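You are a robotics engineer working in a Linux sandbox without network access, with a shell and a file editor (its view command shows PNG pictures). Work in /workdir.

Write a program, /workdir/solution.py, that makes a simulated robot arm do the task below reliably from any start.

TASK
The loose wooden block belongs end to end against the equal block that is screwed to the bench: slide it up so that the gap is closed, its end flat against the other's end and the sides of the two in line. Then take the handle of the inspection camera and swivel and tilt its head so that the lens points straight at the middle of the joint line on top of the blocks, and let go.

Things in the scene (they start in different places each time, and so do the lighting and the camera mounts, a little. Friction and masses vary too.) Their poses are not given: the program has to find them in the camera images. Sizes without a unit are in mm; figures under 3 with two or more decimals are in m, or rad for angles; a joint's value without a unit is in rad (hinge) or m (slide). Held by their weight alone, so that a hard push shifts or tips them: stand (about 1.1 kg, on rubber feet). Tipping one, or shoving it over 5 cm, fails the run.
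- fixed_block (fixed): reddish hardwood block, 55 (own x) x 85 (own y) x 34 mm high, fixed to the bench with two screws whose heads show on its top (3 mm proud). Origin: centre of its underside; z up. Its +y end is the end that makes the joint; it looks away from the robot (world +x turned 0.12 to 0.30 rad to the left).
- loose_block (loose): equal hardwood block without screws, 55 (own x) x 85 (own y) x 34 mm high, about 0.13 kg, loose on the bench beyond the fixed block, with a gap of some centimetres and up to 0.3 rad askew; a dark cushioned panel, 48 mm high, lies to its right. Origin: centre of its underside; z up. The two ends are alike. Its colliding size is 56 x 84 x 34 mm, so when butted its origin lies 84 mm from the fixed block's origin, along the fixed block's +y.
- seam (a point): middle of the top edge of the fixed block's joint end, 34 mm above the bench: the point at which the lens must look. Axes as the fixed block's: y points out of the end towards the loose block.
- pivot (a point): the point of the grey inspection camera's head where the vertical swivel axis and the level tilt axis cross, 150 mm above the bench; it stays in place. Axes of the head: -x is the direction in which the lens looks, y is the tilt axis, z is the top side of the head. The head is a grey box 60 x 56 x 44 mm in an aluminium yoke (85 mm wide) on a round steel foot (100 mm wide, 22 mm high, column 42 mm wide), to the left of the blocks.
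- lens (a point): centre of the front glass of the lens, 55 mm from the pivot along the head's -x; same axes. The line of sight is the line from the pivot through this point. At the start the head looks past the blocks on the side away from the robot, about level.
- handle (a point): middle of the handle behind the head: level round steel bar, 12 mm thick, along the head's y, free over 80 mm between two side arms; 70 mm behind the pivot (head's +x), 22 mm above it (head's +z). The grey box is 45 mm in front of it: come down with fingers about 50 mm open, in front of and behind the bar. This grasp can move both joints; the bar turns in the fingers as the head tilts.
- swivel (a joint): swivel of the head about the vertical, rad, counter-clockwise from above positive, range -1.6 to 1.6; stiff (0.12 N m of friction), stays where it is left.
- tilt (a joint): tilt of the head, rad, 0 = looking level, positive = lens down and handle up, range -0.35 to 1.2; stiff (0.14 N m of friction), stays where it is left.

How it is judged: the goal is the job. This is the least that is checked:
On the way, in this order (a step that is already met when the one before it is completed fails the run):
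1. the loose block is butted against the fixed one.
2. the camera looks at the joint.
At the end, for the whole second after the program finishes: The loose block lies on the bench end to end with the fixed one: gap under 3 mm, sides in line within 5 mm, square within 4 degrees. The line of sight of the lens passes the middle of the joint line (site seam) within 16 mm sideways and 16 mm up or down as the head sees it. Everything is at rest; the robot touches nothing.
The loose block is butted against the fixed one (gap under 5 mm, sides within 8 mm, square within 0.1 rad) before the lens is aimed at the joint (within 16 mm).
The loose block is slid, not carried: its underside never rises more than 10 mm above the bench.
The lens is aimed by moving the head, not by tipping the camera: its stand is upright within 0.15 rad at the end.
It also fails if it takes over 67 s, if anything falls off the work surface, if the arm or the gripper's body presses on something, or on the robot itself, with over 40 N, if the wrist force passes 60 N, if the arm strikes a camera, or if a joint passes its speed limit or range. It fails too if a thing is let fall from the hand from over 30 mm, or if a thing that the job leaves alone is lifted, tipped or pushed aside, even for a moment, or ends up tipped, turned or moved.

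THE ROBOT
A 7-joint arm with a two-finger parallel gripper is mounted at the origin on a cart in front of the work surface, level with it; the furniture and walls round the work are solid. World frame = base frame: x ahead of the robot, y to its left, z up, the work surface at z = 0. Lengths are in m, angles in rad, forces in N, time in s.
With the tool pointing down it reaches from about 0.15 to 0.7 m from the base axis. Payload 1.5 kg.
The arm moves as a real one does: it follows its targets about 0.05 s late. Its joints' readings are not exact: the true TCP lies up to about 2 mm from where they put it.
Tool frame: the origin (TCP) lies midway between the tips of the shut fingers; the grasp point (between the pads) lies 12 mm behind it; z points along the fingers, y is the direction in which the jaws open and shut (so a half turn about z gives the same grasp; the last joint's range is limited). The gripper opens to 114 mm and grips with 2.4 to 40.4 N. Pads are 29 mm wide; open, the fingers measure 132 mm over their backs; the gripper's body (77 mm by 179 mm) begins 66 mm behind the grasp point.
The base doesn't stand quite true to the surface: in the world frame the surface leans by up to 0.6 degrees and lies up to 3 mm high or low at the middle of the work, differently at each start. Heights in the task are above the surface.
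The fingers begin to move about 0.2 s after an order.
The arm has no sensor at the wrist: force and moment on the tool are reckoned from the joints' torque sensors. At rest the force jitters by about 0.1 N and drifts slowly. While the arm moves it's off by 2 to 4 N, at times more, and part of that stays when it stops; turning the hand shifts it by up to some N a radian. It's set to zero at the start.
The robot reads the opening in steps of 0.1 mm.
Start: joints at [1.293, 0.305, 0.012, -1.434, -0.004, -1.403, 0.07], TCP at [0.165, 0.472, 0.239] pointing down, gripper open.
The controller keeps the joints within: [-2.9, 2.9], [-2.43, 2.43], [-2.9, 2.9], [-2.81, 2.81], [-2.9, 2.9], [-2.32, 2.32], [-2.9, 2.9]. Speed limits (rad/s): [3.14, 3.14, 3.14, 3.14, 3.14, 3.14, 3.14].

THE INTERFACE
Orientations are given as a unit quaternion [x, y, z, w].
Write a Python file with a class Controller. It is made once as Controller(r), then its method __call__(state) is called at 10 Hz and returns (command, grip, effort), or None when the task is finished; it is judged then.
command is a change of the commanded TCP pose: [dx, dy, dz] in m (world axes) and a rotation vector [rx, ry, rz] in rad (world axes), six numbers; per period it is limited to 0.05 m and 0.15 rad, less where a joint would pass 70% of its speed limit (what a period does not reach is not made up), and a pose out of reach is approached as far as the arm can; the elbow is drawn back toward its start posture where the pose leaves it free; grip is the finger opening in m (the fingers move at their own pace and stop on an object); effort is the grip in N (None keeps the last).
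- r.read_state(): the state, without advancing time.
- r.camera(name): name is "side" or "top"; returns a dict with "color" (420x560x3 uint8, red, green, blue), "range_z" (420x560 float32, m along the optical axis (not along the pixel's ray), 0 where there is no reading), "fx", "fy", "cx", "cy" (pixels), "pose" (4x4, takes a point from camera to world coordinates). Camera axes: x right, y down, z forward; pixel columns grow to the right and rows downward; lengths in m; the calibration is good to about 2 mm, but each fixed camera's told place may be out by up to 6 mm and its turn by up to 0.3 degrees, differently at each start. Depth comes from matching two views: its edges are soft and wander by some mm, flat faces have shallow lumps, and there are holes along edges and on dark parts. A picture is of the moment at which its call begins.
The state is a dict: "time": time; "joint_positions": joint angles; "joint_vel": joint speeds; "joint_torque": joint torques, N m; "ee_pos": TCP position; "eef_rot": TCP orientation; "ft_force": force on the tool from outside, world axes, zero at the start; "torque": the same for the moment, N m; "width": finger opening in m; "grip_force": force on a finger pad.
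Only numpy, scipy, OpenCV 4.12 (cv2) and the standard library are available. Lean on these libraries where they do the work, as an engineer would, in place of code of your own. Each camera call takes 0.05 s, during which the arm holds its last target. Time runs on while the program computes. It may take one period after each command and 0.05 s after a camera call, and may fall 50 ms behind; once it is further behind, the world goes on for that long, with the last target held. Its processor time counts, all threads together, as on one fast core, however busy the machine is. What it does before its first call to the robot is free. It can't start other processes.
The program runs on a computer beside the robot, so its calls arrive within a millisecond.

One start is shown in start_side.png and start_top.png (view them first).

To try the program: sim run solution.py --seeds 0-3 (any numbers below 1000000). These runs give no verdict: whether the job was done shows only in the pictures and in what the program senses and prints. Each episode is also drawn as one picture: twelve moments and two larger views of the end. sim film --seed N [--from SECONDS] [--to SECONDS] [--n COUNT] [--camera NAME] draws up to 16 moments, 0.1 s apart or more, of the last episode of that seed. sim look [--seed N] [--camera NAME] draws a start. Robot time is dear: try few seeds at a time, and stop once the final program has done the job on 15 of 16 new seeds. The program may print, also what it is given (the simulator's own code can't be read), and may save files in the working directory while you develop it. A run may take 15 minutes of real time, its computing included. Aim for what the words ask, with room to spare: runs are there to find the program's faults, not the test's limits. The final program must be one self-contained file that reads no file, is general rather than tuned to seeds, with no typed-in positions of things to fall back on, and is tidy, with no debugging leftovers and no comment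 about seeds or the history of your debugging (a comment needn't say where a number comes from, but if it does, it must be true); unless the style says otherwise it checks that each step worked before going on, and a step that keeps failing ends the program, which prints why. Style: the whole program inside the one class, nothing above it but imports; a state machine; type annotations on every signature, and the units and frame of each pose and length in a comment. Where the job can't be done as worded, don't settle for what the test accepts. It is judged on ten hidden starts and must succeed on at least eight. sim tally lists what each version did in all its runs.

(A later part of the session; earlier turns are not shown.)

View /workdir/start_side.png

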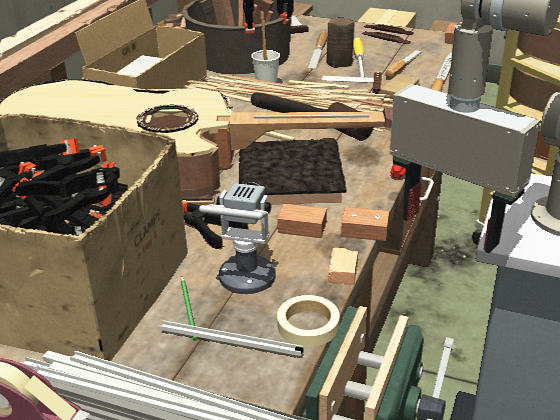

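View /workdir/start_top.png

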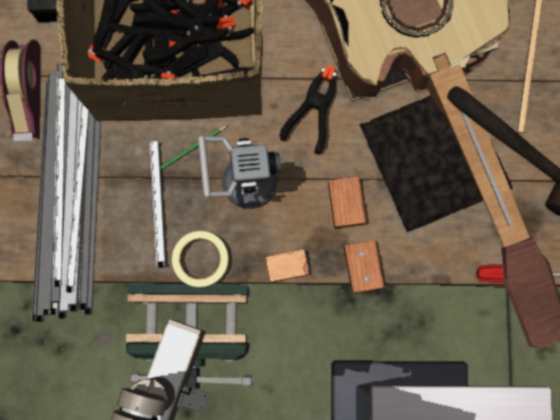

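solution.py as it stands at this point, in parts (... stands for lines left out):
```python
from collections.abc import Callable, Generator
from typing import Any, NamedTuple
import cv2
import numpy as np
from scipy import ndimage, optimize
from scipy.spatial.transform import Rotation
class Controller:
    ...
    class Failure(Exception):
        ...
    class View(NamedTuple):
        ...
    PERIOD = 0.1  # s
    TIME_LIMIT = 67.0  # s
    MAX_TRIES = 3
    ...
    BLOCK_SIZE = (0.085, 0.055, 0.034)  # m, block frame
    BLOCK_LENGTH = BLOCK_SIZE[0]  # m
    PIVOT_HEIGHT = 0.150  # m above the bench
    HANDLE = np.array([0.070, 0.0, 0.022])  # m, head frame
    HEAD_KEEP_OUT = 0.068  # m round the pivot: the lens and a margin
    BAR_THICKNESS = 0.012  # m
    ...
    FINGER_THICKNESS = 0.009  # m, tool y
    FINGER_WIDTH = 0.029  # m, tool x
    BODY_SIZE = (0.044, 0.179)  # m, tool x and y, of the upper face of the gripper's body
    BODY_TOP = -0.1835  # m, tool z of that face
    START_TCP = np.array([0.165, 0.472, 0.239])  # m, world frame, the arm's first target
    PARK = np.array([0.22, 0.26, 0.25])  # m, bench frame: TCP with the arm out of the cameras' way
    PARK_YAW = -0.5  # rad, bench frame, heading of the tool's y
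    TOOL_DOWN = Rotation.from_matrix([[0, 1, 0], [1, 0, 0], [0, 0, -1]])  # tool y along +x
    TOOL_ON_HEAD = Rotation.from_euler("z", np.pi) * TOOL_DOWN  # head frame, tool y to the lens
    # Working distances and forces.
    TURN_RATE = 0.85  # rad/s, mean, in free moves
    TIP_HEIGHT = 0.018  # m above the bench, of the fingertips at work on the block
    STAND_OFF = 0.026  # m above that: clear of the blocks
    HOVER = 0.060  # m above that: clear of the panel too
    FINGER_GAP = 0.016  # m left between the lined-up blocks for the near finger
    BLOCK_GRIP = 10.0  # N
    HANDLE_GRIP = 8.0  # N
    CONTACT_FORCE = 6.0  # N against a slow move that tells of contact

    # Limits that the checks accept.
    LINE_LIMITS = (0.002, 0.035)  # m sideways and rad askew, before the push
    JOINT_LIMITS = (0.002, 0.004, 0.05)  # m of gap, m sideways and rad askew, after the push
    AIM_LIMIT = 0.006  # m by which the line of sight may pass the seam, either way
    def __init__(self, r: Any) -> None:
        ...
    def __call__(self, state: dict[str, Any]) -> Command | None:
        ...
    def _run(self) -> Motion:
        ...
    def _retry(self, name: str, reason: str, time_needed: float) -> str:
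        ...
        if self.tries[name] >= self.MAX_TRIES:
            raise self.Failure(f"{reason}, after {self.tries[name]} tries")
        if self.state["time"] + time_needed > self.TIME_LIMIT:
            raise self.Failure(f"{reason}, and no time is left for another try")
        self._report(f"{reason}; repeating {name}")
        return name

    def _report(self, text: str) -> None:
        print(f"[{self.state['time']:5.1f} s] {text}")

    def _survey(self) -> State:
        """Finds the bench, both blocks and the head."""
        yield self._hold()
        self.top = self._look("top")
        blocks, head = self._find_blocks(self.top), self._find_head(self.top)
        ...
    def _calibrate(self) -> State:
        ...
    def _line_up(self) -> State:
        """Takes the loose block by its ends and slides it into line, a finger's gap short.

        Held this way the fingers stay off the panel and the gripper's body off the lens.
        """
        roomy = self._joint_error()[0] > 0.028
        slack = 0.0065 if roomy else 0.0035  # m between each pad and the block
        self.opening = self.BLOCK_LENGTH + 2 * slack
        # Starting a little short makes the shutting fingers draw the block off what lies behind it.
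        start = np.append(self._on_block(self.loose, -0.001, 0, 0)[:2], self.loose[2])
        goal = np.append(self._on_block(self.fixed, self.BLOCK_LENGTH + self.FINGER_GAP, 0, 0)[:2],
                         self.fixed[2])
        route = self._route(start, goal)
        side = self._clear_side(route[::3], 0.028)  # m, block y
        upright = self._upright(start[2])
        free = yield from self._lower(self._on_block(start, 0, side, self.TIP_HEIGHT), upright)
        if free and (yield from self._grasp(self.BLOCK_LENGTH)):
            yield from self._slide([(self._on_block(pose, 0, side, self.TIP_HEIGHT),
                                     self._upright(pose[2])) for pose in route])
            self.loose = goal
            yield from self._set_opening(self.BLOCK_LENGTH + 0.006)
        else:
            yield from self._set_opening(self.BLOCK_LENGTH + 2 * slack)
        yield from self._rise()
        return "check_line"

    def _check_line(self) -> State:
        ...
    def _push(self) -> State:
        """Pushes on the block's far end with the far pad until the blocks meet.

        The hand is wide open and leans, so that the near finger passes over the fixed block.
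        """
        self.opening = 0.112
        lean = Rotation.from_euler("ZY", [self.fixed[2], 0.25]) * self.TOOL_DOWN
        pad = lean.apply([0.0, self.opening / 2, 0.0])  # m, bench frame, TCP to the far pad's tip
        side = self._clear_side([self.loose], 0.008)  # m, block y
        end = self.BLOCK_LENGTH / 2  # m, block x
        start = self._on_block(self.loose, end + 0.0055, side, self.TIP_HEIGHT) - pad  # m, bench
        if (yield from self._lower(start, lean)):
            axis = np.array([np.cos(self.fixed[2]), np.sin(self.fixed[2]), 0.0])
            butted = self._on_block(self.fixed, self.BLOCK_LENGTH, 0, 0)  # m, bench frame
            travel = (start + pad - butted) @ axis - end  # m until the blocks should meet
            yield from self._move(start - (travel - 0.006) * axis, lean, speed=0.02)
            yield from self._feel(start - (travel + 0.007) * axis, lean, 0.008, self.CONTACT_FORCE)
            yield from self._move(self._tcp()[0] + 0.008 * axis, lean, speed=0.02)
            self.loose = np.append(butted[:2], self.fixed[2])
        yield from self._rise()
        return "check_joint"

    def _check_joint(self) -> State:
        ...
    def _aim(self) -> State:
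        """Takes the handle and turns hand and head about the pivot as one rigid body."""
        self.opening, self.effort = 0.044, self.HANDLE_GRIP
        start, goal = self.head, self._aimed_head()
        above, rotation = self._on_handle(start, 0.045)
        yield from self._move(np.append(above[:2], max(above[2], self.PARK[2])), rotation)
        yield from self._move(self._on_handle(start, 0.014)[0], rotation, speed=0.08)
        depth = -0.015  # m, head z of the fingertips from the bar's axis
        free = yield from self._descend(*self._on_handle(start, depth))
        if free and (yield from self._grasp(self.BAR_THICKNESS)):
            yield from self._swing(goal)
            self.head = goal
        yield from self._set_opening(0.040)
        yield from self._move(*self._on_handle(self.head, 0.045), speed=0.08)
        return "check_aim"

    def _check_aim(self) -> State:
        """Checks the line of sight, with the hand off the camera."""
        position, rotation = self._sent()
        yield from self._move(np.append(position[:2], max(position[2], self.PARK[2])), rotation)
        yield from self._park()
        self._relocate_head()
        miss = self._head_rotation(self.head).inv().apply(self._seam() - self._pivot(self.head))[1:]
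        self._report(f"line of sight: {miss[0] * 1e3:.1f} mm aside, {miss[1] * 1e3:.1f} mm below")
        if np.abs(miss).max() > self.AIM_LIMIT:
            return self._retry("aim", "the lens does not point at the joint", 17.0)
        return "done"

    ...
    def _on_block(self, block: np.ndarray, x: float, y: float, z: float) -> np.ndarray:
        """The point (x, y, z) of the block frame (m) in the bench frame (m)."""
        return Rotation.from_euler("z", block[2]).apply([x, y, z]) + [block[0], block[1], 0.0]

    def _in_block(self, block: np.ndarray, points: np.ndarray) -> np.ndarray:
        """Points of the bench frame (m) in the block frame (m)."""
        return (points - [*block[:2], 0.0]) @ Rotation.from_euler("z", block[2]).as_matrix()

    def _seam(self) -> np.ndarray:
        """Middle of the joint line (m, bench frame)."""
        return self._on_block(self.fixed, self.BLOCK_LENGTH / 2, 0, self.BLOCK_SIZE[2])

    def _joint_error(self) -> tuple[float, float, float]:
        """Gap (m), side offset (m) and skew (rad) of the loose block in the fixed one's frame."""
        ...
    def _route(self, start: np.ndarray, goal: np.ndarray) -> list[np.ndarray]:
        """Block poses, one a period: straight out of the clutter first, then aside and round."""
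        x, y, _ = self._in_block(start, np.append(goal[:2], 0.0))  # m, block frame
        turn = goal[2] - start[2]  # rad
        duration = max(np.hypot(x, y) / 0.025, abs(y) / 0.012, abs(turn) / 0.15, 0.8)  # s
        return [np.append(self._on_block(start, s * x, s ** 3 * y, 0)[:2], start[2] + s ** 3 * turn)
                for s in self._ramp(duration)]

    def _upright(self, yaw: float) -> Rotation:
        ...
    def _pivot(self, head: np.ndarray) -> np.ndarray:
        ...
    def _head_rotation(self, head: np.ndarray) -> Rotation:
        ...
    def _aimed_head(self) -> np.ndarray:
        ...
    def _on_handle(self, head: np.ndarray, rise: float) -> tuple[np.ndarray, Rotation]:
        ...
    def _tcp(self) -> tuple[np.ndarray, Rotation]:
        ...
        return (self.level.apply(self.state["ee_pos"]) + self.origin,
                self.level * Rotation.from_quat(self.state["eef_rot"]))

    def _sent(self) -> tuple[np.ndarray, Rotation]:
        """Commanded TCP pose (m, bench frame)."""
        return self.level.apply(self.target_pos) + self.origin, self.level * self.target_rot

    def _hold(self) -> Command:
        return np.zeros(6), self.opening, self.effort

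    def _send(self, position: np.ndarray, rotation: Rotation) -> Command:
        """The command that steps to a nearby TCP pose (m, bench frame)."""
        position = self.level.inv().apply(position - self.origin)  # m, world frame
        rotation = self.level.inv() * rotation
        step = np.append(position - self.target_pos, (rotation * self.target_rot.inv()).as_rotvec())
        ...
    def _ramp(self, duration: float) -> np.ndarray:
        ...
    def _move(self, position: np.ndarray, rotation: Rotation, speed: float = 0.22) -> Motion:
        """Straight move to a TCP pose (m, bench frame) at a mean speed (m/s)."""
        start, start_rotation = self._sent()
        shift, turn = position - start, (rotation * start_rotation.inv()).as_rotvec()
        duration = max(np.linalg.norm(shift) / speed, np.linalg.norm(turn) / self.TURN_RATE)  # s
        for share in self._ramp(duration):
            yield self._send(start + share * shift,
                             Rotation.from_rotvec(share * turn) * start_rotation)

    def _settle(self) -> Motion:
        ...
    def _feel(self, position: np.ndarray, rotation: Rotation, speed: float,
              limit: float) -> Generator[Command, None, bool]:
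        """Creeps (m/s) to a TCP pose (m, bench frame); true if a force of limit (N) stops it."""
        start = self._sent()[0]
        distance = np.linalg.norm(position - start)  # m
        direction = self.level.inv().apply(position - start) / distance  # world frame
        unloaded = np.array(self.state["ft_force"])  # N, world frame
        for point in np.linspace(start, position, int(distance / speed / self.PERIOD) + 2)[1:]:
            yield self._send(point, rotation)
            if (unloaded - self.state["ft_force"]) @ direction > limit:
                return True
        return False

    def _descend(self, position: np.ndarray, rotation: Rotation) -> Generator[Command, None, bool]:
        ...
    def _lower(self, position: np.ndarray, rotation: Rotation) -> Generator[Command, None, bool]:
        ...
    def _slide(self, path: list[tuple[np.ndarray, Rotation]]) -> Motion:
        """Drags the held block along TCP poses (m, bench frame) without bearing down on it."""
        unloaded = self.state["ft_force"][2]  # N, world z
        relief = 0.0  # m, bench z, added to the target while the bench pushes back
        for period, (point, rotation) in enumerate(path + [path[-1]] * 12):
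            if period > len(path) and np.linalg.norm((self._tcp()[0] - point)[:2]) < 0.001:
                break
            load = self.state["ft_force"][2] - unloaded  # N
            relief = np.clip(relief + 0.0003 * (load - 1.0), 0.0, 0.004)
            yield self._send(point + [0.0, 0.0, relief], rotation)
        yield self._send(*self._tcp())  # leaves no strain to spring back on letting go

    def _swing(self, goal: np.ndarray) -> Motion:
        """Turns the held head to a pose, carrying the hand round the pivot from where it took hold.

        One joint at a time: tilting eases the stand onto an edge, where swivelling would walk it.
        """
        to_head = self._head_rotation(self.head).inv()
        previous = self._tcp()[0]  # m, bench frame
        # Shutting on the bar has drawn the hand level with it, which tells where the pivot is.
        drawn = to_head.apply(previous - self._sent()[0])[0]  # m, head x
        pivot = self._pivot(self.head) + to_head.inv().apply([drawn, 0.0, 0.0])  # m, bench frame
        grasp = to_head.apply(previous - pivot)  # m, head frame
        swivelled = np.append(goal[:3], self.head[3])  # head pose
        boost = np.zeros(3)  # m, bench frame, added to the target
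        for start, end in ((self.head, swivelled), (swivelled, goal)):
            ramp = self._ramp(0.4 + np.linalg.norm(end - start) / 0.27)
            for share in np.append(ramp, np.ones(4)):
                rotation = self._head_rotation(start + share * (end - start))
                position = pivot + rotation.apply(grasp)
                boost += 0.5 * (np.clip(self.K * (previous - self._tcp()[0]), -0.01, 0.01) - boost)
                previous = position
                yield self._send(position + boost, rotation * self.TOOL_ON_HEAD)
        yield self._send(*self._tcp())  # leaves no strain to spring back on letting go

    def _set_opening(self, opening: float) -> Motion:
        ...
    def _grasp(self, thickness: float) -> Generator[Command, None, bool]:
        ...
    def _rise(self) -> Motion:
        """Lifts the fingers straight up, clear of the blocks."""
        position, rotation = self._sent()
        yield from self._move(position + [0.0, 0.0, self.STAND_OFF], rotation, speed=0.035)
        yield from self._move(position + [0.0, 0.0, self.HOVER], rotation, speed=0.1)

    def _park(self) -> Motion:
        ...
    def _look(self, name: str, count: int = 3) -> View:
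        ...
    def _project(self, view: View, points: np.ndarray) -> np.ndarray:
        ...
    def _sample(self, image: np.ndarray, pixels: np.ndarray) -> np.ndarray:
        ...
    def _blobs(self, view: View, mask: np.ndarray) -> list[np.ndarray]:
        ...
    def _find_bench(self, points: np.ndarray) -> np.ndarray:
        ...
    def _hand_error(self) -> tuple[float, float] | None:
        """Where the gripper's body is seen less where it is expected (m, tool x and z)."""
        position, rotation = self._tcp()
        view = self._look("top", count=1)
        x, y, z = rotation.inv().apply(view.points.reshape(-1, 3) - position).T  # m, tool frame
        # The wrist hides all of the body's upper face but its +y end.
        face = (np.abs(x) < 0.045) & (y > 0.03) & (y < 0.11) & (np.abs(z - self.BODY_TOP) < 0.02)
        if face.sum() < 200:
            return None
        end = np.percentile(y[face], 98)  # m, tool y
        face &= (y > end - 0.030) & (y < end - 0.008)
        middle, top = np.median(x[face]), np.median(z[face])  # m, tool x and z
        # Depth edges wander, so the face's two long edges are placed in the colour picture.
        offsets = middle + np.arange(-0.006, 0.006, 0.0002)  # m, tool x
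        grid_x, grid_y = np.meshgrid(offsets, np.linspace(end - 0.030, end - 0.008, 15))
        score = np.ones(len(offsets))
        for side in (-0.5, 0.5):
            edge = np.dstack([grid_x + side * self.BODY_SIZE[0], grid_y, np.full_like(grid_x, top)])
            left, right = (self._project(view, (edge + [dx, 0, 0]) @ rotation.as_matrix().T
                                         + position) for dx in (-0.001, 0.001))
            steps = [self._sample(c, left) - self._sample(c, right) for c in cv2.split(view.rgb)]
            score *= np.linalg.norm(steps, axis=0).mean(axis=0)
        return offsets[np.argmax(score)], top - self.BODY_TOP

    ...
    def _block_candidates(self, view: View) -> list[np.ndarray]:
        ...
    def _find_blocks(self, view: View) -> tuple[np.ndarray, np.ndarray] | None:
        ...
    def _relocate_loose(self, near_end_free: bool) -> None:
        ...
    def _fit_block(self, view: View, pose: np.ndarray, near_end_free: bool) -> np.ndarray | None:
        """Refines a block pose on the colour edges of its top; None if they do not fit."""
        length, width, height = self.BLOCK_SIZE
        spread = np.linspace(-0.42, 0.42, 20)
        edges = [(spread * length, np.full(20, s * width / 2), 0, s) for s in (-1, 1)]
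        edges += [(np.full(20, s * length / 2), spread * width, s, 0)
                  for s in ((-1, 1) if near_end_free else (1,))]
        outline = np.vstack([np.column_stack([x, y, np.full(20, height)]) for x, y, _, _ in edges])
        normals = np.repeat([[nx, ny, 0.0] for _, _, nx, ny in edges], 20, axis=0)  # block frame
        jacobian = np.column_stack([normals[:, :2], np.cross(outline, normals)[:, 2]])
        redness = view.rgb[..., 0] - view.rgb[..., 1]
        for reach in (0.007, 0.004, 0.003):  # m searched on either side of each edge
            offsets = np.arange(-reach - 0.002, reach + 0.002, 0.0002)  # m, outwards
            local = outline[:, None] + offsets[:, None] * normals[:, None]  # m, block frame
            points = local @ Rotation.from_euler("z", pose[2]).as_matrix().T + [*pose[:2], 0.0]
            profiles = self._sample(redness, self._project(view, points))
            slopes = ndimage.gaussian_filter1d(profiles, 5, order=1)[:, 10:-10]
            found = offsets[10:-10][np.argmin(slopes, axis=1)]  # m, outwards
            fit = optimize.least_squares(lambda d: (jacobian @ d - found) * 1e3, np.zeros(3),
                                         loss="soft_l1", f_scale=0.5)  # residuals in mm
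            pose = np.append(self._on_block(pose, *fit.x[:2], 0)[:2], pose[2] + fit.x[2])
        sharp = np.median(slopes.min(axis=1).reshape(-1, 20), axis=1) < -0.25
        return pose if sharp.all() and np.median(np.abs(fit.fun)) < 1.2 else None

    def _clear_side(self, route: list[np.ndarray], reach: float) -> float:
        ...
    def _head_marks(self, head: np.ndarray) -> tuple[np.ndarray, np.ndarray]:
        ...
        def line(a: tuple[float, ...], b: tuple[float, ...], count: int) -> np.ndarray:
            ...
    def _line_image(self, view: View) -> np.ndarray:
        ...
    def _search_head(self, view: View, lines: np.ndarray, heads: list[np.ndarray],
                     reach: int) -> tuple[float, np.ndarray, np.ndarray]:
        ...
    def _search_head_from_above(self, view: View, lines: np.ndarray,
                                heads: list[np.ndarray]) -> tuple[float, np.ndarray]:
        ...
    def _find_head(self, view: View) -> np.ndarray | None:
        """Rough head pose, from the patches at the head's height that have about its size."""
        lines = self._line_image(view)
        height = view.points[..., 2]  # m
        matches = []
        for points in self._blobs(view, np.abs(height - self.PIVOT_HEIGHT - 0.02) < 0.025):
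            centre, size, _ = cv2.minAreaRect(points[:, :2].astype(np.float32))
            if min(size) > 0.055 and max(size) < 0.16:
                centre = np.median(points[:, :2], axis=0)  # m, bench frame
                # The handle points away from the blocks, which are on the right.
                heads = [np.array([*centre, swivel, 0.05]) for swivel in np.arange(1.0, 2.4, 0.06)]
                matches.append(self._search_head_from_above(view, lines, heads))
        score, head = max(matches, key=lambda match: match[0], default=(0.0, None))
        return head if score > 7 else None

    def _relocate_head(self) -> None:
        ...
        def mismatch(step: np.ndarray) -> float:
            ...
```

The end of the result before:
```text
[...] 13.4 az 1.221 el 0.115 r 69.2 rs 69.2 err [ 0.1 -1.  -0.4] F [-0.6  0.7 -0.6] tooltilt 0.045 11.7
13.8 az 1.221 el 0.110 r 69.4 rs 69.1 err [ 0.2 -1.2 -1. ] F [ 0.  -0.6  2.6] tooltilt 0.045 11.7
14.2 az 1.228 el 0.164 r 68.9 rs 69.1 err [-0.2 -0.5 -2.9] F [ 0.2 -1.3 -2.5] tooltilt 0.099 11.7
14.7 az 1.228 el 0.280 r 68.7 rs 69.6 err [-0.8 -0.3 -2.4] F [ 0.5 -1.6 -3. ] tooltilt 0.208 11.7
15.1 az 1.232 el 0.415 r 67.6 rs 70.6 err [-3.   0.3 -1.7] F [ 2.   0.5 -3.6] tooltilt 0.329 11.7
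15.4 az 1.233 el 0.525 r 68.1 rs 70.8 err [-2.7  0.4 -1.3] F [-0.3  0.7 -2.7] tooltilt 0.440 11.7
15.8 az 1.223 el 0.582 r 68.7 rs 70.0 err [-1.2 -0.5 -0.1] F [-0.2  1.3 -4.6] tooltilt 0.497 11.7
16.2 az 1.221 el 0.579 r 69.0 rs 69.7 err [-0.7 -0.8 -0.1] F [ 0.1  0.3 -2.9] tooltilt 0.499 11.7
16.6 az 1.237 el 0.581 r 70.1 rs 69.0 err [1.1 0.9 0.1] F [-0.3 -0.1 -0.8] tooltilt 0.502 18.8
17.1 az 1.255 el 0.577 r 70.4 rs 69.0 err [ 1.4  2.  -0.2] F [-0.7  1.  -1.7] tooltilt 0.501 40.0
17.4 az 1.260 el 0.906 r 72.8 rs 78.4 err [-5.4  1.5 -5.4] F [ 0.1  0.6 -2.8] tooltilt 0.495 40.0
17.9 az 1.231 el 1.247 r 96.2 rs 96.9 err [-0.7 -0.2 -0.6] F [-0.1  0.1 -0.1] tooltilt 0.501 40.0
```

```bash
cd /workdir; cat ed.py - > e8.py <<'E'
between('        to_head = self._head_rotation(self.head).inv()','        yield self._send(*self._tcp())  # leaves no strain to spring back on letting go\n\n    def _set_opening','''        rotation = self._head_rotation(self.head)
        hand = self._tcp()[0]  # m, bench frame
        # Shutting on the bar has drawn the hand to it, which corrects the pivot's place as well.
        drawn = rotation.inv().apply(hand - self._sent()[0])[0]  # m, head x
        pivot = self._pivot(self.head) + rotation.apply([drawn, 0.0, 0.0])  # m, bench frame
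        grasp = rotation.inv().apply(hand - pivot)  # m, head frame
        swivelled = np.append(goal[:3], self.head[3])  # head pose
        for start, end in ((self.head, swivelled), (swivelled, goal)):
            ramp = self._ramp(0.4 + np.linalg.norm(end - start) / 0.27)
            for share in np.append(ramp, np.ones(4)):  # with a pause for the arm to catch up
                rotation = self._head_rotation(start + share * (end - start))
                yield self._send(pivot + rotation.apply(grasp), rotation * self.TOOL_ON_HEAD)
''')
rep("HANDLE_GRIP = 8.0  # N","HANDLE_GRIP = 8.0  # N, light enough for the bar to turn in the fingers")
rep('''        start, goal = self.head, self._aimed_head()
        above, rotation = self._on_handle(start, 0.045)
''','''        above, rotation = self._on_handle(self.head, 0.045)  # m, bench frame
''')
rep("self._on_handle(start, 0.014)","self._on_handle(self.head, 0.014)")
rep('''        depth = -0.015  # m, head z of the fingertips from the bar's axis
        free = yield from self._descend(*self._on_handle(start, depth))
''','''        free = yield from self._descend(*self._on_handle(self.head, -0.015))
''')
rep('''            yield from self._swing(goal)
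''','''            goal = self._aimed_head()  # head pose
            yield from self._swing(goal)
''')
rep("turns hand and head about the pivot as one rigid body","turns hand and head together about the pivot")
rep('''        miss = self._head_rotation(self.head).inv().apply(self._seam() - self._pivot(self.head))[1:]
''','''        to_seam = self._seam() - self._pivot(self.head)  # m, bench frame
        miss = self._head_rotation(self.head).inv().apply(to_seam)[1:]  # m, head y and z
''')
rep('''        """Rough head pose,''','''        """Rough head pose,''')
rep('''            centre, size, _ = cv2.minAreaRect(points[:, :2].astype(np.float32))
''','''            _, size, _ = cv2.minAreaRect(points[:, :2].astype(np.float32))  # m
''')
rep('''0, 0)[:2], self.loose[2])
        goal = np.append(self._on_block(self.fixed, self.BLOCK_LENGTH + self.FINGER_GAP, 0, 0)[:2],
                         self.fixed[2])
''','''0, 0)[:2], self.loose[2])
        goal = self._shifted(self.fixed, self.BLOCK_LENGTH + self.FINGER_GAP)  # block pose
''')
rep("start = np.append(self._on_block(self.loose, -0.001, 0, 0)[:2], self.loose[2])","start = self._shifted(self.loose, -0.001)  # block pose")
rep("self.loose = np.append(butted[:2], self.fixed[2])","self.loose = self._shifted(self.fixed, self.BLOCK_LENGTH)")
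rep('''        return [np.append(self._on_block(start, s * x, s ** 3 * y, 0)[:2], start[2] + s ** 3 * turn)
                for s in self._ramp(duration)]
''','''        return [self._shifted(start, s * x, s**3 * y, s**3 * turn) for s in self._ramp(duration)]
''')
rep("pose = np.append(self._on_block(pose, *fit.x[:2], 0)[:2], pose[2] + fit.x[2])","pose = self._shifted(pose, *fit.x)")
rep('''    def _seam(''','''    def _shifted(self, block: np.ndarray, x: float, y: float = 0.0,
                 turn: float = 0.0) -> np.ndarray:
        """A block pose moved by x and y (m, block frame) and turned (rad)."""
        return np.append(self._on_block(block, x, y, 0.0)[:2], block[2] + turn)

    def _seam(''')
rep('''        """Checks the line of sight, with the hand off the camera."""
        position, rotation = self._sent()
''','''        """Checks the line of sight, with the hand off the camera."""
        position, rotation = self._sent()  # m, bench frame
''')
rep('''clear of the blocks."""
        position, rotation = self._sent()
''','''clear of the blocks."""
        position, rotation = self._sent()  # m, bench frame
''')
rep('''        start, start_rotation = self._sent()
''','''        start, start_rotation = self._sent()  # m, bench frame
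''')
rep("        start = self._sent()[0]\n","        start = self._sent()[0]  # m, bench frame\n")
rep("        position, rotation = self._tcp()\n","        position, rotation = self._tcp()  # m, bench frame\n")
rep("    def _hold(self) -> Command:\n",'    def _hold(self) -> Command:\n        """The command that keeps the target where it is."""\n')
rep("    def _report(self, text: str) -> None:\n",'    def _report(self, text: str) -> None:\n        """Prints a line with the time."""\n')
open('solution.py','w').write(s)
E
python3 e8.py; awk 'length>100{print FILENAME": "FNR}' solution.py; sed -n 1,260p solution.py
```

```bash
cd /workdir; sim run solution.py --seeds 100-107 | grep -v -e drawn -e printed | cut -c1-130
```

```text
from collections.abc import Callable, Generator
from typing import Any, NamedTuple

import cv2
import numpy as np
from scipy import ndimage, optimize
from scipy.spatial.transform import Rotation


class Controller:
    """Butts the loose block against the fixed one, then aims the inspection camera at the joint.

    States: survey -> calibrate -> line_up -> check_line -> push -> check_joint -> aim -> check_aim.
    Each state is a generator that yields robot commands and returns the name of the next state.

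    Lengths are in m, angles in rad, forces in N and times in s unless a comment says otherwise.
    Frames:
      world  the robot's base frame.
      bench  the world as the top camera sees it, levelled so that the bench top is z = 0.
      tool   origin at the TCP, z along the fingers, y along the jaws' travel.
      block  origin at the centre of the underside, x along the length away from the robot, z up.
      head   origin at the pivot, -x along the line of sight, y along the tilt axis.
    A block pose is (x, y, yaw) and a head pose is (x, y, swivel, tilt), both in the bench frame;
    yaw and swivel are the headings of the block's and the head's x axis.
    """

    Command = tuple[np.ndarray, float, float]
    Motion = Generator[Command, None, None]
    State = Generator[Command, None, str]

    class Failure(Exception):
        """A step cannot be completed."""

    class View(NamedTuple):
        """One camera's picture."""

        rgb: np.ndarray  # rows x columns x 3, 0..255
        points: np.ndarray  # rows x columns x 3, m, bench frame; NaN without a reading
        projection: np.ndarray  # 3 x 4, bench frame (m) to homogeneous pixels

    PERIOD = 0.1  # s
    TIME_LIMIT = 67.0  # s
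    MAX_TRIES = 3

    # Things.
    BLOCK_SIZE = (0.085, 0.055, 0.034)  # m, block frame
    BLOCK_LENGTH = BLOCK_SIZE[0]  # m
    PIVOT_HEIGHT = 0.150  # m above the bench
    HANDLE = np.array([0.070, 0.0, 0.022])  # m, head frame
    HEAD_KEEP_OUT = 0.068  # m round the pivot: the lens and a margin
    BAR_THICKNESS = 0.012  # m

    # Robot.
    FINGER_THICKNESS = 0.009  # m, tool y
    FINGER_WIDTH = 0.029  # m, tool x
    BODY_SIZE = (0.044, 0.179)  # m, tool x and y, of the upper face of the gripper's body
    BODY_TOP = -0.1835  # m, tool z of that face
    START_TCP = np.array([0.165, 0.472, 0.239])  # m, world frame, the arm's first target
    PARK = np.array([0.22, 0.26, 0.25])  # m, bench frame: TCP with the arm out of the cameras' way
    PARK_YAW = -0.5  # rad, bench frame, heading of the tool's y
    TOOL_DOWN = Rotation.from_matrix([[0, 1, 0], [1, 0, 0], [0, 0, -1]])  # tool y along +x
    TOOL_ON_HEAD = Rotation.from_euler("z", np.pi) * TOOL_DOWN  # head frame, tool y to the lens

    # Working distances and forces.
    TURN_RATE = 0.85  # rad/s, mean, in free moves
    TIP_HEIGHT = 0.018  # m above the bench, of the fingertips at work on the block
    STAND_OFF = 0.026  # m above that: clear of the blocks
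    HOVER = 0.060  # m above that: clear of the panel too
    FINGER_GAP = 0.016  # m left between the lined-up blocks for the near finger
    BLOCK_GRIP = 10.0  # N
    HANDLE_GRIP = 8.0  # N, light enough for the bar to turn in the fingers
    CONTACT_FORCE = 6.0  # N against a slow move that tells of contact

    # Limits that the checks accept.
    LINE_LIMITS = (0.002, 0.035)  # m sideways and rad askew, before the push
    JOINT_LIMITS = (0.002, 0.004, 0.05)  # m of gap, m sideways and rad askew, after the push
    AIM_LIMIT = 0.006  # m by which the line of sight may pass the seam, either way

    def __init__(self, r: Any) -> None:
        self.robot = r
        self.state: dict[str, Any] = r.read_state()
        self.target_pos = self.START_TCP  # m, world frame, where the TCP is sent
        jaws = Rotation.from_quat(self.state["eef_rot"]).apply([0, 1, 0])  # world frame
        self.target_rot = self._upright(np.arctan2(jaws[1], jaws[0]))  # world frame
        self.opening = float(self.state["width"])  # m
        self.effort = self.BLOCK_GRIP  # N
        self.camera_poses: dict[str, np.ndarray] = {}  # 4 x 4, m, camera to bench frame
        self.level = Rotation.identity()  # with self.origin: bench = level * world + origin
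        self.origin = np.zeros(3)  # m, bench frame
        self.top: Controller.View | None = None  # latest clear view of the blocks
        self.fixed = np.zeros(3)  # block pose
        self.loose = np.zeros(3)  # block pose
        self.head = np.zeros(4)  # head pose
        self.tries: dict[str, int] = {}
        self.machine = self._run()

    def __call__(self, state: dict[str, Any]) -> Command | None:
        self.state = state
        return next(self.machine, None)

    # ------------------------------------------------------------------ state machine

    def _run(self) -> Motion:
        """Steps through the states until the job is done or a step fails for good."""
        states: dict[str, Callable[[], Controller.State]] = {
            "survey": self._survey,
            "calibrate": self._calibrate,
            "line_up": self._line_up,
            "check_line": self._check_line,
            "push": self._push,
            "check_joint": self._check_joint,
            "aim": self._aim,
            "check_aim": self._check_aim,
        }
        name = "survey"
        try:
            while name != "done":
                self.tries[name] = self.tries.get(name, 0) + 1
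                name = yield from states[name]()
            self._report("done")
        except self.Failure as failure:
            self._report(f"giving up in state {name}: {failure}")

    def _retry(self, name: str, reason: str, time_needed: float) -> str:
        """Names a state to repeat, if tries and time_needed (s, to finish the job) allow it."""
        if self.tries[name] >= self.MAX_TRIES:
            raise self.Failure(f"{reason}, after {self.tries[name]} tries")
        if self.state["time"] + time_needed > self.TIME_LIMIT:
            raise self.Failure(f"{reason}, and no time is left for another try")
        self._report(f"{reason}; repeating {name}")
        return name

    def _report(self, text: str) -> None:
        """Prints a line with the time."""
        print(f"[{self.state['time']:5.1f} s] {text}")

    def _survey(self) -> State:
        """Finds the bench, both blocks and the head."""
        yield self._hold()
        self.top = self._look("top")
        blocks, head = self._find_blocks(self.top), self._find_head(self.top)
        if blocks is None:
            return self._retry("survey", "the two blocks were not found", 45.0)
        if head is None:
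            return self._retry("survey", "the inspection camera was not found", 45.0)
        (self.fixed, self.loose), self.head = blocks, head
        return "calibrate"

    def _calibrate(self) -> State:
        """Shows the hand to the top camera at two headings and corrects the camera's told place."""
        spot = np.append(self._seam()[:2], 0.14)  # m, bench frame; the body is above the head
        self.opening = self.BLOCK_LENGTH + 0.012
        axes, errors = [], []  # unit directions and the error along each (m), bench frame
        for yaw in (self.fixed[2] - 1.4, self.fixed[2]):
            yield from self._move(spot, self._upright(yaw))
            yield from self._settle()
            error = self._hand_error()
            if error is None:
                return self._retry("calibrate", "the gripper was not seen", 40.0)
            axes.extend(self._tcp()[1].apply([[1, 0, 0], [0, 0, 1]]))
            errors.extend(error)
        shift = np.linalg.lstsq(np.array(axes), np.array(errors), rcond=None)[0]  # m, bench frame
        if np.linalg.norm(shift) > 0.02 or abs(errors[1] - errors[3]) > 0.005:
            return self._retry("calibrate", "the gripper was seen in an unlikely place", 40.0)
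        self.origin += shift
        return "line_up"

    def _line_up(self) -> State:
        """Takes the loose block by its ends and slides it into line, a finger's gap short.

        Held this way the fingers stay off the panel and the gripper's body off the lens.
        """
        roomy = self._joint_error()[0] > 0.028
        slack = 0.0065 if roomy else 0.0035  # m between each pad and the block
        self.opening = self.BLOCK_LENGTH + 2 * slack
        # Starting a little short makes the shutting fingers draw the block off what lies behind it.
        start = self._shifted(self.loose, -0.001)  # block pose
        goal = self._shifted(self.fixed, self.BLOCK_LENGTH + self.FINGER_GAP)  # block pose
        route = self._route(start, goal)
        side = self._clear_side(route[::3], 0.028)  # m, block y
        upright = self._upright(start[2])
        free = yield from self._lower(self._on_block(start, 0, side, self.TIP_HEIGHT), upright)
        if free and (yield from self._grasp(self.BLOCK_LENGTH)):
            yield from self._slide([(self._on_block(pose, 0, side, self.TIP_HEIGHT),
                                     self._upright(pose[2])) for pose in route])
            self.loose = goal
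            yield from self._set_opening(self.BLOCK_LENGTH + 0.006)
        else:
            yield from self._set_opening(self.BLOCK_LENGTH + 2 * slack)
        yield from self._rise()
        return "check_line"

    def _check_line(self) -> State:
        """Checks that the blocks are in line while there is still room to take hold again."""
        yield from self._park()
        self._relocate_loose(near_end_free=True)
        gap, sideways, askew = self._joint_error()
        if abs(sideways) > self.LINE_LIMITS[0] or abs(askew) > self.LINE_LIMITS[1] or gap > 0.025:
            return self._retry("line_up", "the blocks are not in line", 36.0)
        return "push"

    def _push(self) -> State:
        """Pushes on the block's far end with the far pad until the blocks meet.

        The hand is wide open and leans, so that the near finger passes over the fixed block.
        """
        self.opening = 0.112
        lean = Rotation.from_euler("ZY", [self.fixed[2], 0.25]) * self.TOOL_DOWN
        pad = lean.apply([0.0, self.opening / 2, 0.0])  # m, bench frame, TCP to the far pad's tip
        side = self._clear_side([self.loose], 0.008)  # m, block y
        end = self.BLOCK_LENGTH / 2  # m, block x
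        start = self._on_block(self.loose, end + 0.0055, side, self.TIP_HEIGHT) - pad  # m, bench
        if (yield from self._lower(start, lean)):
            axis = np.array([np.cos(self.fixed[2]), np.sin(self.fixed[2]), 0.0])
            butted = self._on_block(self.fixed, self.BLOCK_LENGTH, 0, 0)  # m, bench frame
            travel = (start + pad - butted) @ axis - end  # m until the blocks should meet
            yield from self._move(start - (travel - 0.006) * axis, lean, speed=0.02)
            yield from self._feel(start - (travel + 0.007) * axis, lean, 0.008, self.CONTACT_FORCE)
            yield from self._move(self._tcp()[0] + 0.008 * axis, lean, speed=0.02)
            self.loose = self._shifted(self.fixed, self.BLOCK_LENGTH)
        yield from self._rise()
        return "check_joint"

    def _check_joint(self) -> State:
        """Checks that the joint is closed, and measures the head for aiming."""
        yield from self._park()
        self._relocate_loose(near_end_free=False)
        gap, sideways, askew = self._joint_error()
        if abs(sideways) > self.JOINT_LIMITS[1]:
            raise self.Failure("the block went out of line, and its ends can no longer be gripped")
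        if gap > self.JOINT_LIMITS[0] or abs(askew) > self.JOINT_LIMITS[2]:
            return self._retry("push", "the joint is not closed", 26.0)
        self._relocate_head()
        return "aim"

    def _aim(self) -> State:
        """Takes the handle and turns hand and head together about the pivot."""
        self.opening, self.effort = 0.044, self.HANDLE_GRIP
        above, rotation = self._on_handle(self.head, 0.045)  # m, bench frame
        yield from self._move(np.append(above[:2], max(above[2], self.PARK[2])), rotation)
        yield from self._move(self._on_handle(self.head, 0.014)[0], rotation, speed=0.08)
        free = yield from self._descend(*self._on_handle(self.head, -0.015))
        if free and (yield from self._grasp(self.BAR_THICKNESS)):
            goal = self._aimed_head()  # head pose
            yield from self._swing(goal)
            self.head = goal
        yield from self._set_opening(0.040)
        yield from self._move(*self._on_handle(self.head, 0.045), speed=0.08)
        return "check_aim"

    def _check_aim(self) -> State:
        """Checks the line of sight, with the hand off the camera."""
        position, rotation = self._sent()  # m, bench frame
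        yield from self._move(np.append(position[:2], max(position[2], self.PARK[2])), rotation)
        yield from self._park()
        self._relocate_head()
        to_seam = self._seam() - self._pivot(self.head)  # m, bench frame
        miss = self._head_rotation(self.head).inv().apply(to_seam)[1:]  # m, head y and z
        self._report(f"line of sight: {miss[0] * 1e3:.1f} mm aside, {miss[1] * 1e3:.1f} mm below")
        if np.abs(miss).max() > self.AIM_LIMIT:
```

```text
seed 100: ran (38.8 s, 0.45 s of it while the program computed)
  peaks (forces smoothed over 0.04 s; joint_speed as a share of its limit): {'wrist_N': 6.76, 'joint_speed': 0.43}
    [ 13.1 s] blocks: gap 14.2 mm, 0.1 mm aside, -0.5 deg askew
    [ 22.8 s] blocks: gap 0.3 mm, 0.6 mm aside, -0.3 deg askew
    [ 37.1 s] line of sight: -0.0 mm aside, -5.7 mm below
    [ 37.1 s] done
seed 101: ran (37.65 s, 0.5 s of it while the program computed)
  peaks (forces smoothed over 0.04 s; joint_speed as a share of its limit): {'wrist_N': 8.27, 'joint_speed': 0.47}
    [ 12.8 s] blocks: gap 15.8 mm, -0.1 mm aside, -0.1 deg askew
    [ 22.1 s] blocks: gap 0.5 mm, 1.4 mm aside, 0.3 deg askew
    [ 35.9 s] line of sight: -1.3 mm aside, -2.1 mm below
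    [ 35.9 s] done
seed 102: ran (38.7 s, 0.45 s of it while the program computed)
  peaks (forces smoothed over 0.04 s; joint_speed as a share of its limit): {'wrist_N': 7.32, 'joint_speed': 0.49}
    [ 12.3 s] blocks: gap 15.8 mm, 0.6 mm aside, -0.2 deg askew
    [ 21.4 s] blocks: gap 0.1 mm, 0.5 mm aside, -0.4 deg askew
    [ 36.9 s] line of sight: 2.0 mm aside, -2.1 mm below
    [ 36.9 s] done
seed 103: ran (37.98 s, 0.53 s of it while the program computed)
  peaks (forces smoothed over 0.04 s; joint_speed as a share of its limit): {'wrist_N': 7.52, 'joint_speed': 0.51}
    [ 11.8 s] blocks: gap 16.6 mm, 0.6 mm aside, -0.1 deg askew
    [ 21.1 s] blocks: gap 0.4 mm, 2.0 mm aside, -0.2 deg askew
    [ 36.2 s] line of sight: 1.2 mm aside, -2.1 mm below
    [ 36.2 s] done
seed 104: ran (51.19 s, 0.54 s of it while the program computed)
  peaks (forces smoothed over 0.04 s; joint_speed as a share of its limit): {'wrist_N': 8.4, 'joint_speed': 0.47}
    [ 13.0 s] blocks: gap 14.0 mm, 0.3 mm aside, -0.4 deg askew
    [ 22.0 s] blocks: gap 0.5 mm, 0.7 mm aside, 0.0 deg askew
    [ 37.4 s] line of sight: -0.1 mm aside, -13.1 mm below
    [ 37.4 s] the lens does not point at the joint; repeating aim
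    [ 49.4 s] line of sight: -0.8 mm aside, -4.7 mm below
    [ 49.4 s] done
seed 105: ran (39.23 s, 0.38 s of it while the program computed)
  peaks (forces smoothed over 0.04 s; joint_speed as a share of its limit): {'wrist_N': 7.84, 'joint_speed': 0.44}
    [ 11.9 s] blocks: gap 16.2 mm, 1.0 mm aside, -0.6 deg askew
    [ 22.0 s] blocks: gap 0.7 mm, 2.0 mm aside, -0.5 deg askew
    [ 37.5 s] line of sight: -0.9 mm aside, 0.1 mm below
    [ 37.5 s] done
seed 106: ran (38.28 s, 0.33 s of it while the program computed)
  peaks (forces smoothed over 0.04 s; joint_speed as a share of its limit): {'wrist_N': 6.44, 'joint_speed': 0.46}
    [ 12.8 s] blocks: gap 15.5 mm, 0.6 mm aside, 0.4 deg askew
    [ 22.4 s] blocks: gap 0.5 mm, 1.5 mm aside, 0.2 deg askew
    [ 36.5 s] line of sight: 1.7 mm aside, -5.5 mm below
    [ 36.5 s] done
seed 107: ran (50.55 s, 0.6 s of it while the program computed)
  peaks (forces smoothed over 0.04 s; joint_speed as a share of its limit): {'wrist_N': 6.06, 'joint_speed': 0.47}
    [ 13.8 s] blocks: gap 15.5 mm, -0.2 mm aside, -0.7 deg askew
    [ 22.7 s] blocks: gap 0.9 mm, 1.0 mm aside, -0.1 deg askew
    [ 37.1 s] line of sight: -0.9 mm aside, -6.1 mm below
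    [ 37.1 s] the lens does not point at the joint; repeating aim
    [ 48.8 s] line of sight: 1.2 mm aside, -3.3 mm below
    [ 48.8 s] done
8 run
```

```bash
cd /workdir; sim run solution.py --seeds 108-115 | grep -v -e drawn -e printed | cut -c1-130; mkdir -p ends; for s in $(seq 100 115); do f=$(sim film --seed $s --n 2 --camera top | sed 's/.*picture: //'); cp $f ends/$s.png; done; python3 -c "
import cv2;print(cv2.imread('ends/100.png').shape)"; sim tally
```

View /workdir/ends/104.png

```text
seed 108: ran (51.05 s, 0.6 s of it while the program computed)
  peaks (forces smoothed over 0.04 s; joint_speed as a share of its limit): {'wrist_N': 5.55, 'joint_speed': 0.45}
    [ 13.5 s] blocks: gap 14.8 mm, -0.4 mm aside, -0.3 deg askew
    [ 23.0 s] blocks: gap 0.6 mm, 0.5 mm aside, 0.2 deg askew
    [ 37.5 s] line of sight: 0.0 mm aside, -6.3 mm below
    [ 37.5 s] the lens does not point at the joint; repeating aim
    [ 49.3 s] line of sight: 0.2 mm aside, -4.4 mm below
    [ 49.3 s] done
seed 109: ran (61.45 s, 0.7 s of it while the program computed)
  peaks (forces smoothed over 0.04 s; joint_speed as a share of its limit): {'wrist_N': 6.52, 'joint_speed': 0.47}
    [ 12.2 s] blocks: gap 13.9 mm, -0.0 mm aside, 0.1 deg askew
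    [ 20.9 s] blocks: gap 0.1 mm, 1.0 mm aside, 0.0 deg askew
    [ 35.9 s] line of sight: 2.2 mm aside, -6.7 mm below
    [ 35.9 s] the lens does not point at the joint; repeating aim
    [ 47.9 s] line of sight: 1.4 mm aside, -6.0 mm below
    [ 47.9 s] the lens does not point at the joint; repeating aim
    [ 59.7 s] line of sight: 1.7 mm aside, -5.9 mm below
    [ 59.7 s] done
seed 110: ran (49.59 s, 0.64 s of it while the program computed)
  peaks (forces smoothed over 0.04 s; joint_speed as a share of its limit): {'wrist_N': 6.35, 'joint_speed': 0.48}
    [ 11.9 s] blocks: gap 14.1 mm, -0.4 mm aside, 0.1 deg askew
    [ 20.4 s] blocks: gap 0.2 mm, 1.0 mm aside, -0.2 deg askew
    [ 35.6 s] line of sight: 1.3 mm aside, -8.2 mm below
    [ 35.6 s] the lens does not point at the joint; repeating aim
    [ 47.8 s] line of sight: 0.3 mm aside, -3.0 mm below
    [ 47.8 s] done
seed 111: ran (49.77 s, 0.62 s of it while the program computed)
  peaks (forces smoothed over 0.04 s; joint_speed as a share of its limit): {'wrist_N': 6.44, 'joint_speed': 0.5}
    [ 12.9 s] blocks: gap 14.7 mm, -0.3 mm aside, -0.8 deg askew
    [ 21.5 s] blocks: gap 0.7 mm, 0.8 mm aside, 0.0 deg askew
    [ 35.9 s] line of sight: -4.7 mm aside, -9.1 mm below
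    [ 35.9 s] the lens does not point at the joint; repeating aim
    [ 48.0 s] line of sight: -0.8 mm aside, -5.9 mm below
    [ 48.0 s] done
seed 112: ran (38.06 s, 0.31 s of it while the program computed)
  peaks (forces smoothed over 0.04 s; joint_speed as a share of its limit): {'wrist_N': 6.47, 'joint_speed': 0.46}
    [ 12.3 s] blocks: gap 16.3 mm, -0.1 mm aside, -0.0 deg askew
    [ 21.2 s] blocks: gap 0.3 mm, 1.4 mm aside, 0.1 deg askew
    [ 36.3 s] line of sight: 0.3 mm aside, 3.8 mm below
    [ 36.3 s] done
seed 113: ran (38.23 s, 0.28 s of it while the program computed)
  peaks (forces smoothed over 0.04 s; joint_speed as a share of its limit): {'wrist_N': 6.67, 'joint_speed': 0.49}
    [ 12.9 s] blocks: gap 16.3 mm, 0.2 mm aside, -0.3 deg askew
    [ 21.8 s] blocks: gap 0.1 mm, 1.5 mm aside, -0.1 deg askew
    [ 36.5 s] line of sight: 1.1 mm aside, -0.7 mm below
    [ 36.5 s] done
seed 114: ran (37.69 s, 0.34 s of it while the program computed)
  peaks (forces smoothed over 0.04 s; joint_speed as a share of its limit): {'wrist_N': 5.95, 'joint_speed': 0.47}
    [ 12.5 s] blocks: gap 14.2 mm, 0.3 mm aside, -0.2 deg askew
    [ 21.2 s] blocks: gap 0.2 mm, 1.1 mm aside, 0.1 deg askew
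    [ 36.0 s] line of sight: -2.5 mm aside, -4.9 mm below
    [ 36.0 s] done
seed 115: ran (39.33 s, 0.38 s of it while the program computed)
  peaks (forces smoothed over 0.04 s; joint_speed as a share of its limit): {'wrist_N': 8.01, 'joint_speed': 0.47}
    [ 13.4 s] blocks: gap 15.7 mm, 0.2 mm aside, -0.6 deg askew
    [ 22.8 s] blocks: gap 0.6 mm, 1.2 mm aside, -0.2 deg askew
    [ 37.6 s] line of sight: -0.0 mm aside, -4.9 mm below
    [ 37.6 s] done
8 run
(450, 1200, 3)
version 1, probe.py: 6 runs, on seeds 0-5; peak wrist force 0 N, highest fall 0 mm, largest shift of a thing to be left alone 0 mm
version 2, probe2.py: 1 runs, on seeds 0; peak wrist force 1 N, highest fall 0 mm, largest shift of a thing to be left alone 0 mm
version 3, dev.py: 1 runs, on seeds 0; peak wrist force 10 N, highest fall 0 mm, largest shift of a thing to be left alone 0 mm
version 4, dev.py: 3 runs, on seeds 0-2; peak wrist force 8 N, highest fall 0 mm, largest shift of a thing to be left alone 0 mm
version 5, dev.py: 11 runs, on seeds 0-10; peak wrist force 10 N, highest fall 2 mm, largest shift of a thing to be left alone 51 mm
version 6, dev.py: 4 runs, on seeds 1,5,7,9; peak wrist force 8 N, highest fall 0 mm, largest shift of a thing to be left alone 0 mm
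version 7, dev.py: 6 runs, on seeds 9,11-15; peak wrist force 9 N, highest fall 0 mm, largest shift of a thing to be left alone 0 mm
version 8, dev.py: 4 runs, on seeds 0,2-3,11; peak wrist force 9 N, highest fall 0 mm, largest shift of a thing to be left alone 0 mm
version 9, dev.py: 3 runs, on seeds 2-3,11; peak wrist force 4 N, highest fall 0 mm, largest shift of a thing to be left alone 0 mm
version 10, dev.py: 3 runs, on seeds 2-3,11; peak wrist force 5 N, highest fall 0 mm, largest shift of a thing to be left alone 0 mm
version 11, solution.py as it stands: 16 runs, on seeds 100-115; peak wrist force 8 N, highest fall 0 mm, largest shift of a thing to be left alone 0 mm
```

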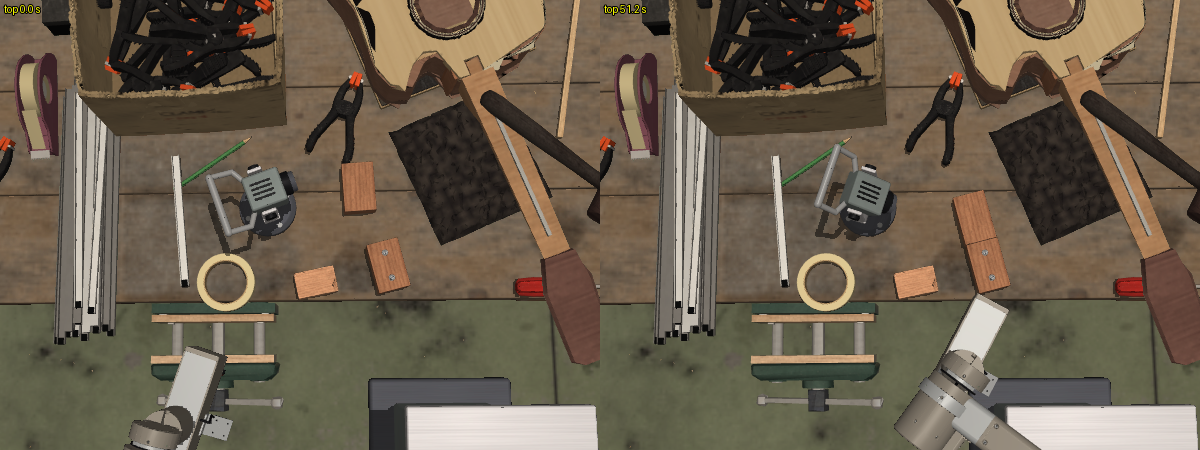

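```bash
cd /workdir; python3 -c "
import cv2,numpy as np
T=[cv2.resize(cv2.imread('ends/%d.png'%s)[90:315,790:1040],None,fx=1.8,fy=1.8,interpolation=cv2.INTER_CUBIC) for s in range(100,116)]
cv2.imwrite('ends/all.png',np.vstack([np.hstack(T[i:i+4]) for i in range(0,16,4)]))"
mkdir -p scratch; for f in *.py *.txt *.png data log log0; do case $f in solution.py|start_*.png) ;; *) mv $f scratch/;; esac; done; ls; grep -n -i -E "seed|debug|open\(|self\.K\b" solution.py; wc -l solution.py
```

View /workdir/ends/all.png

```text
ends
pics
scratch
solution.py
start_side.png
start_top.png
696 solution.py
```

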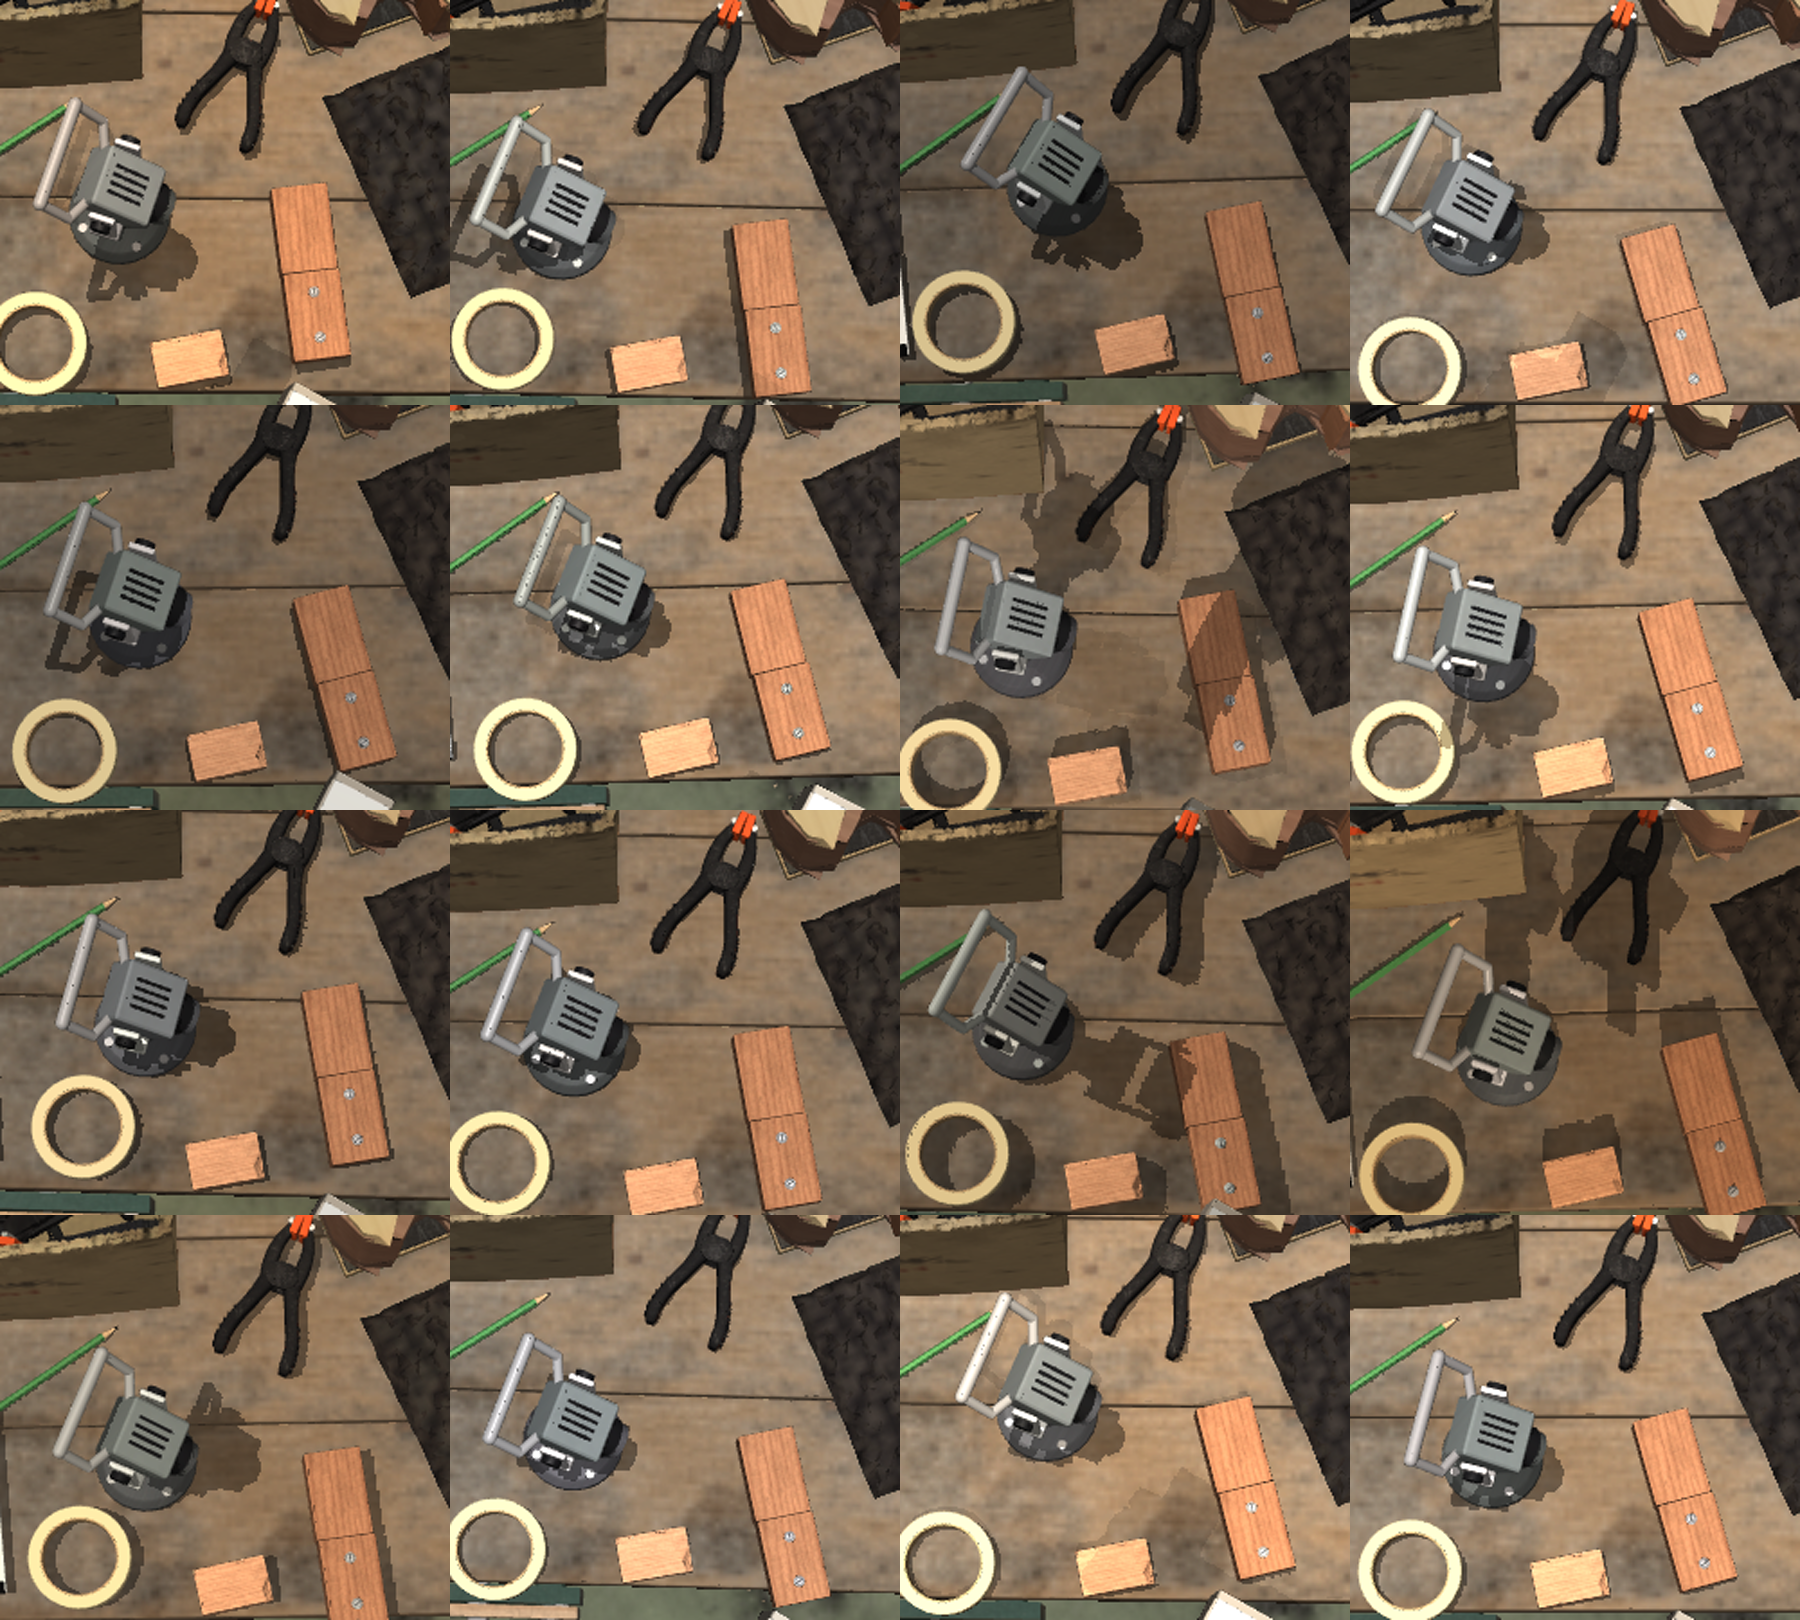

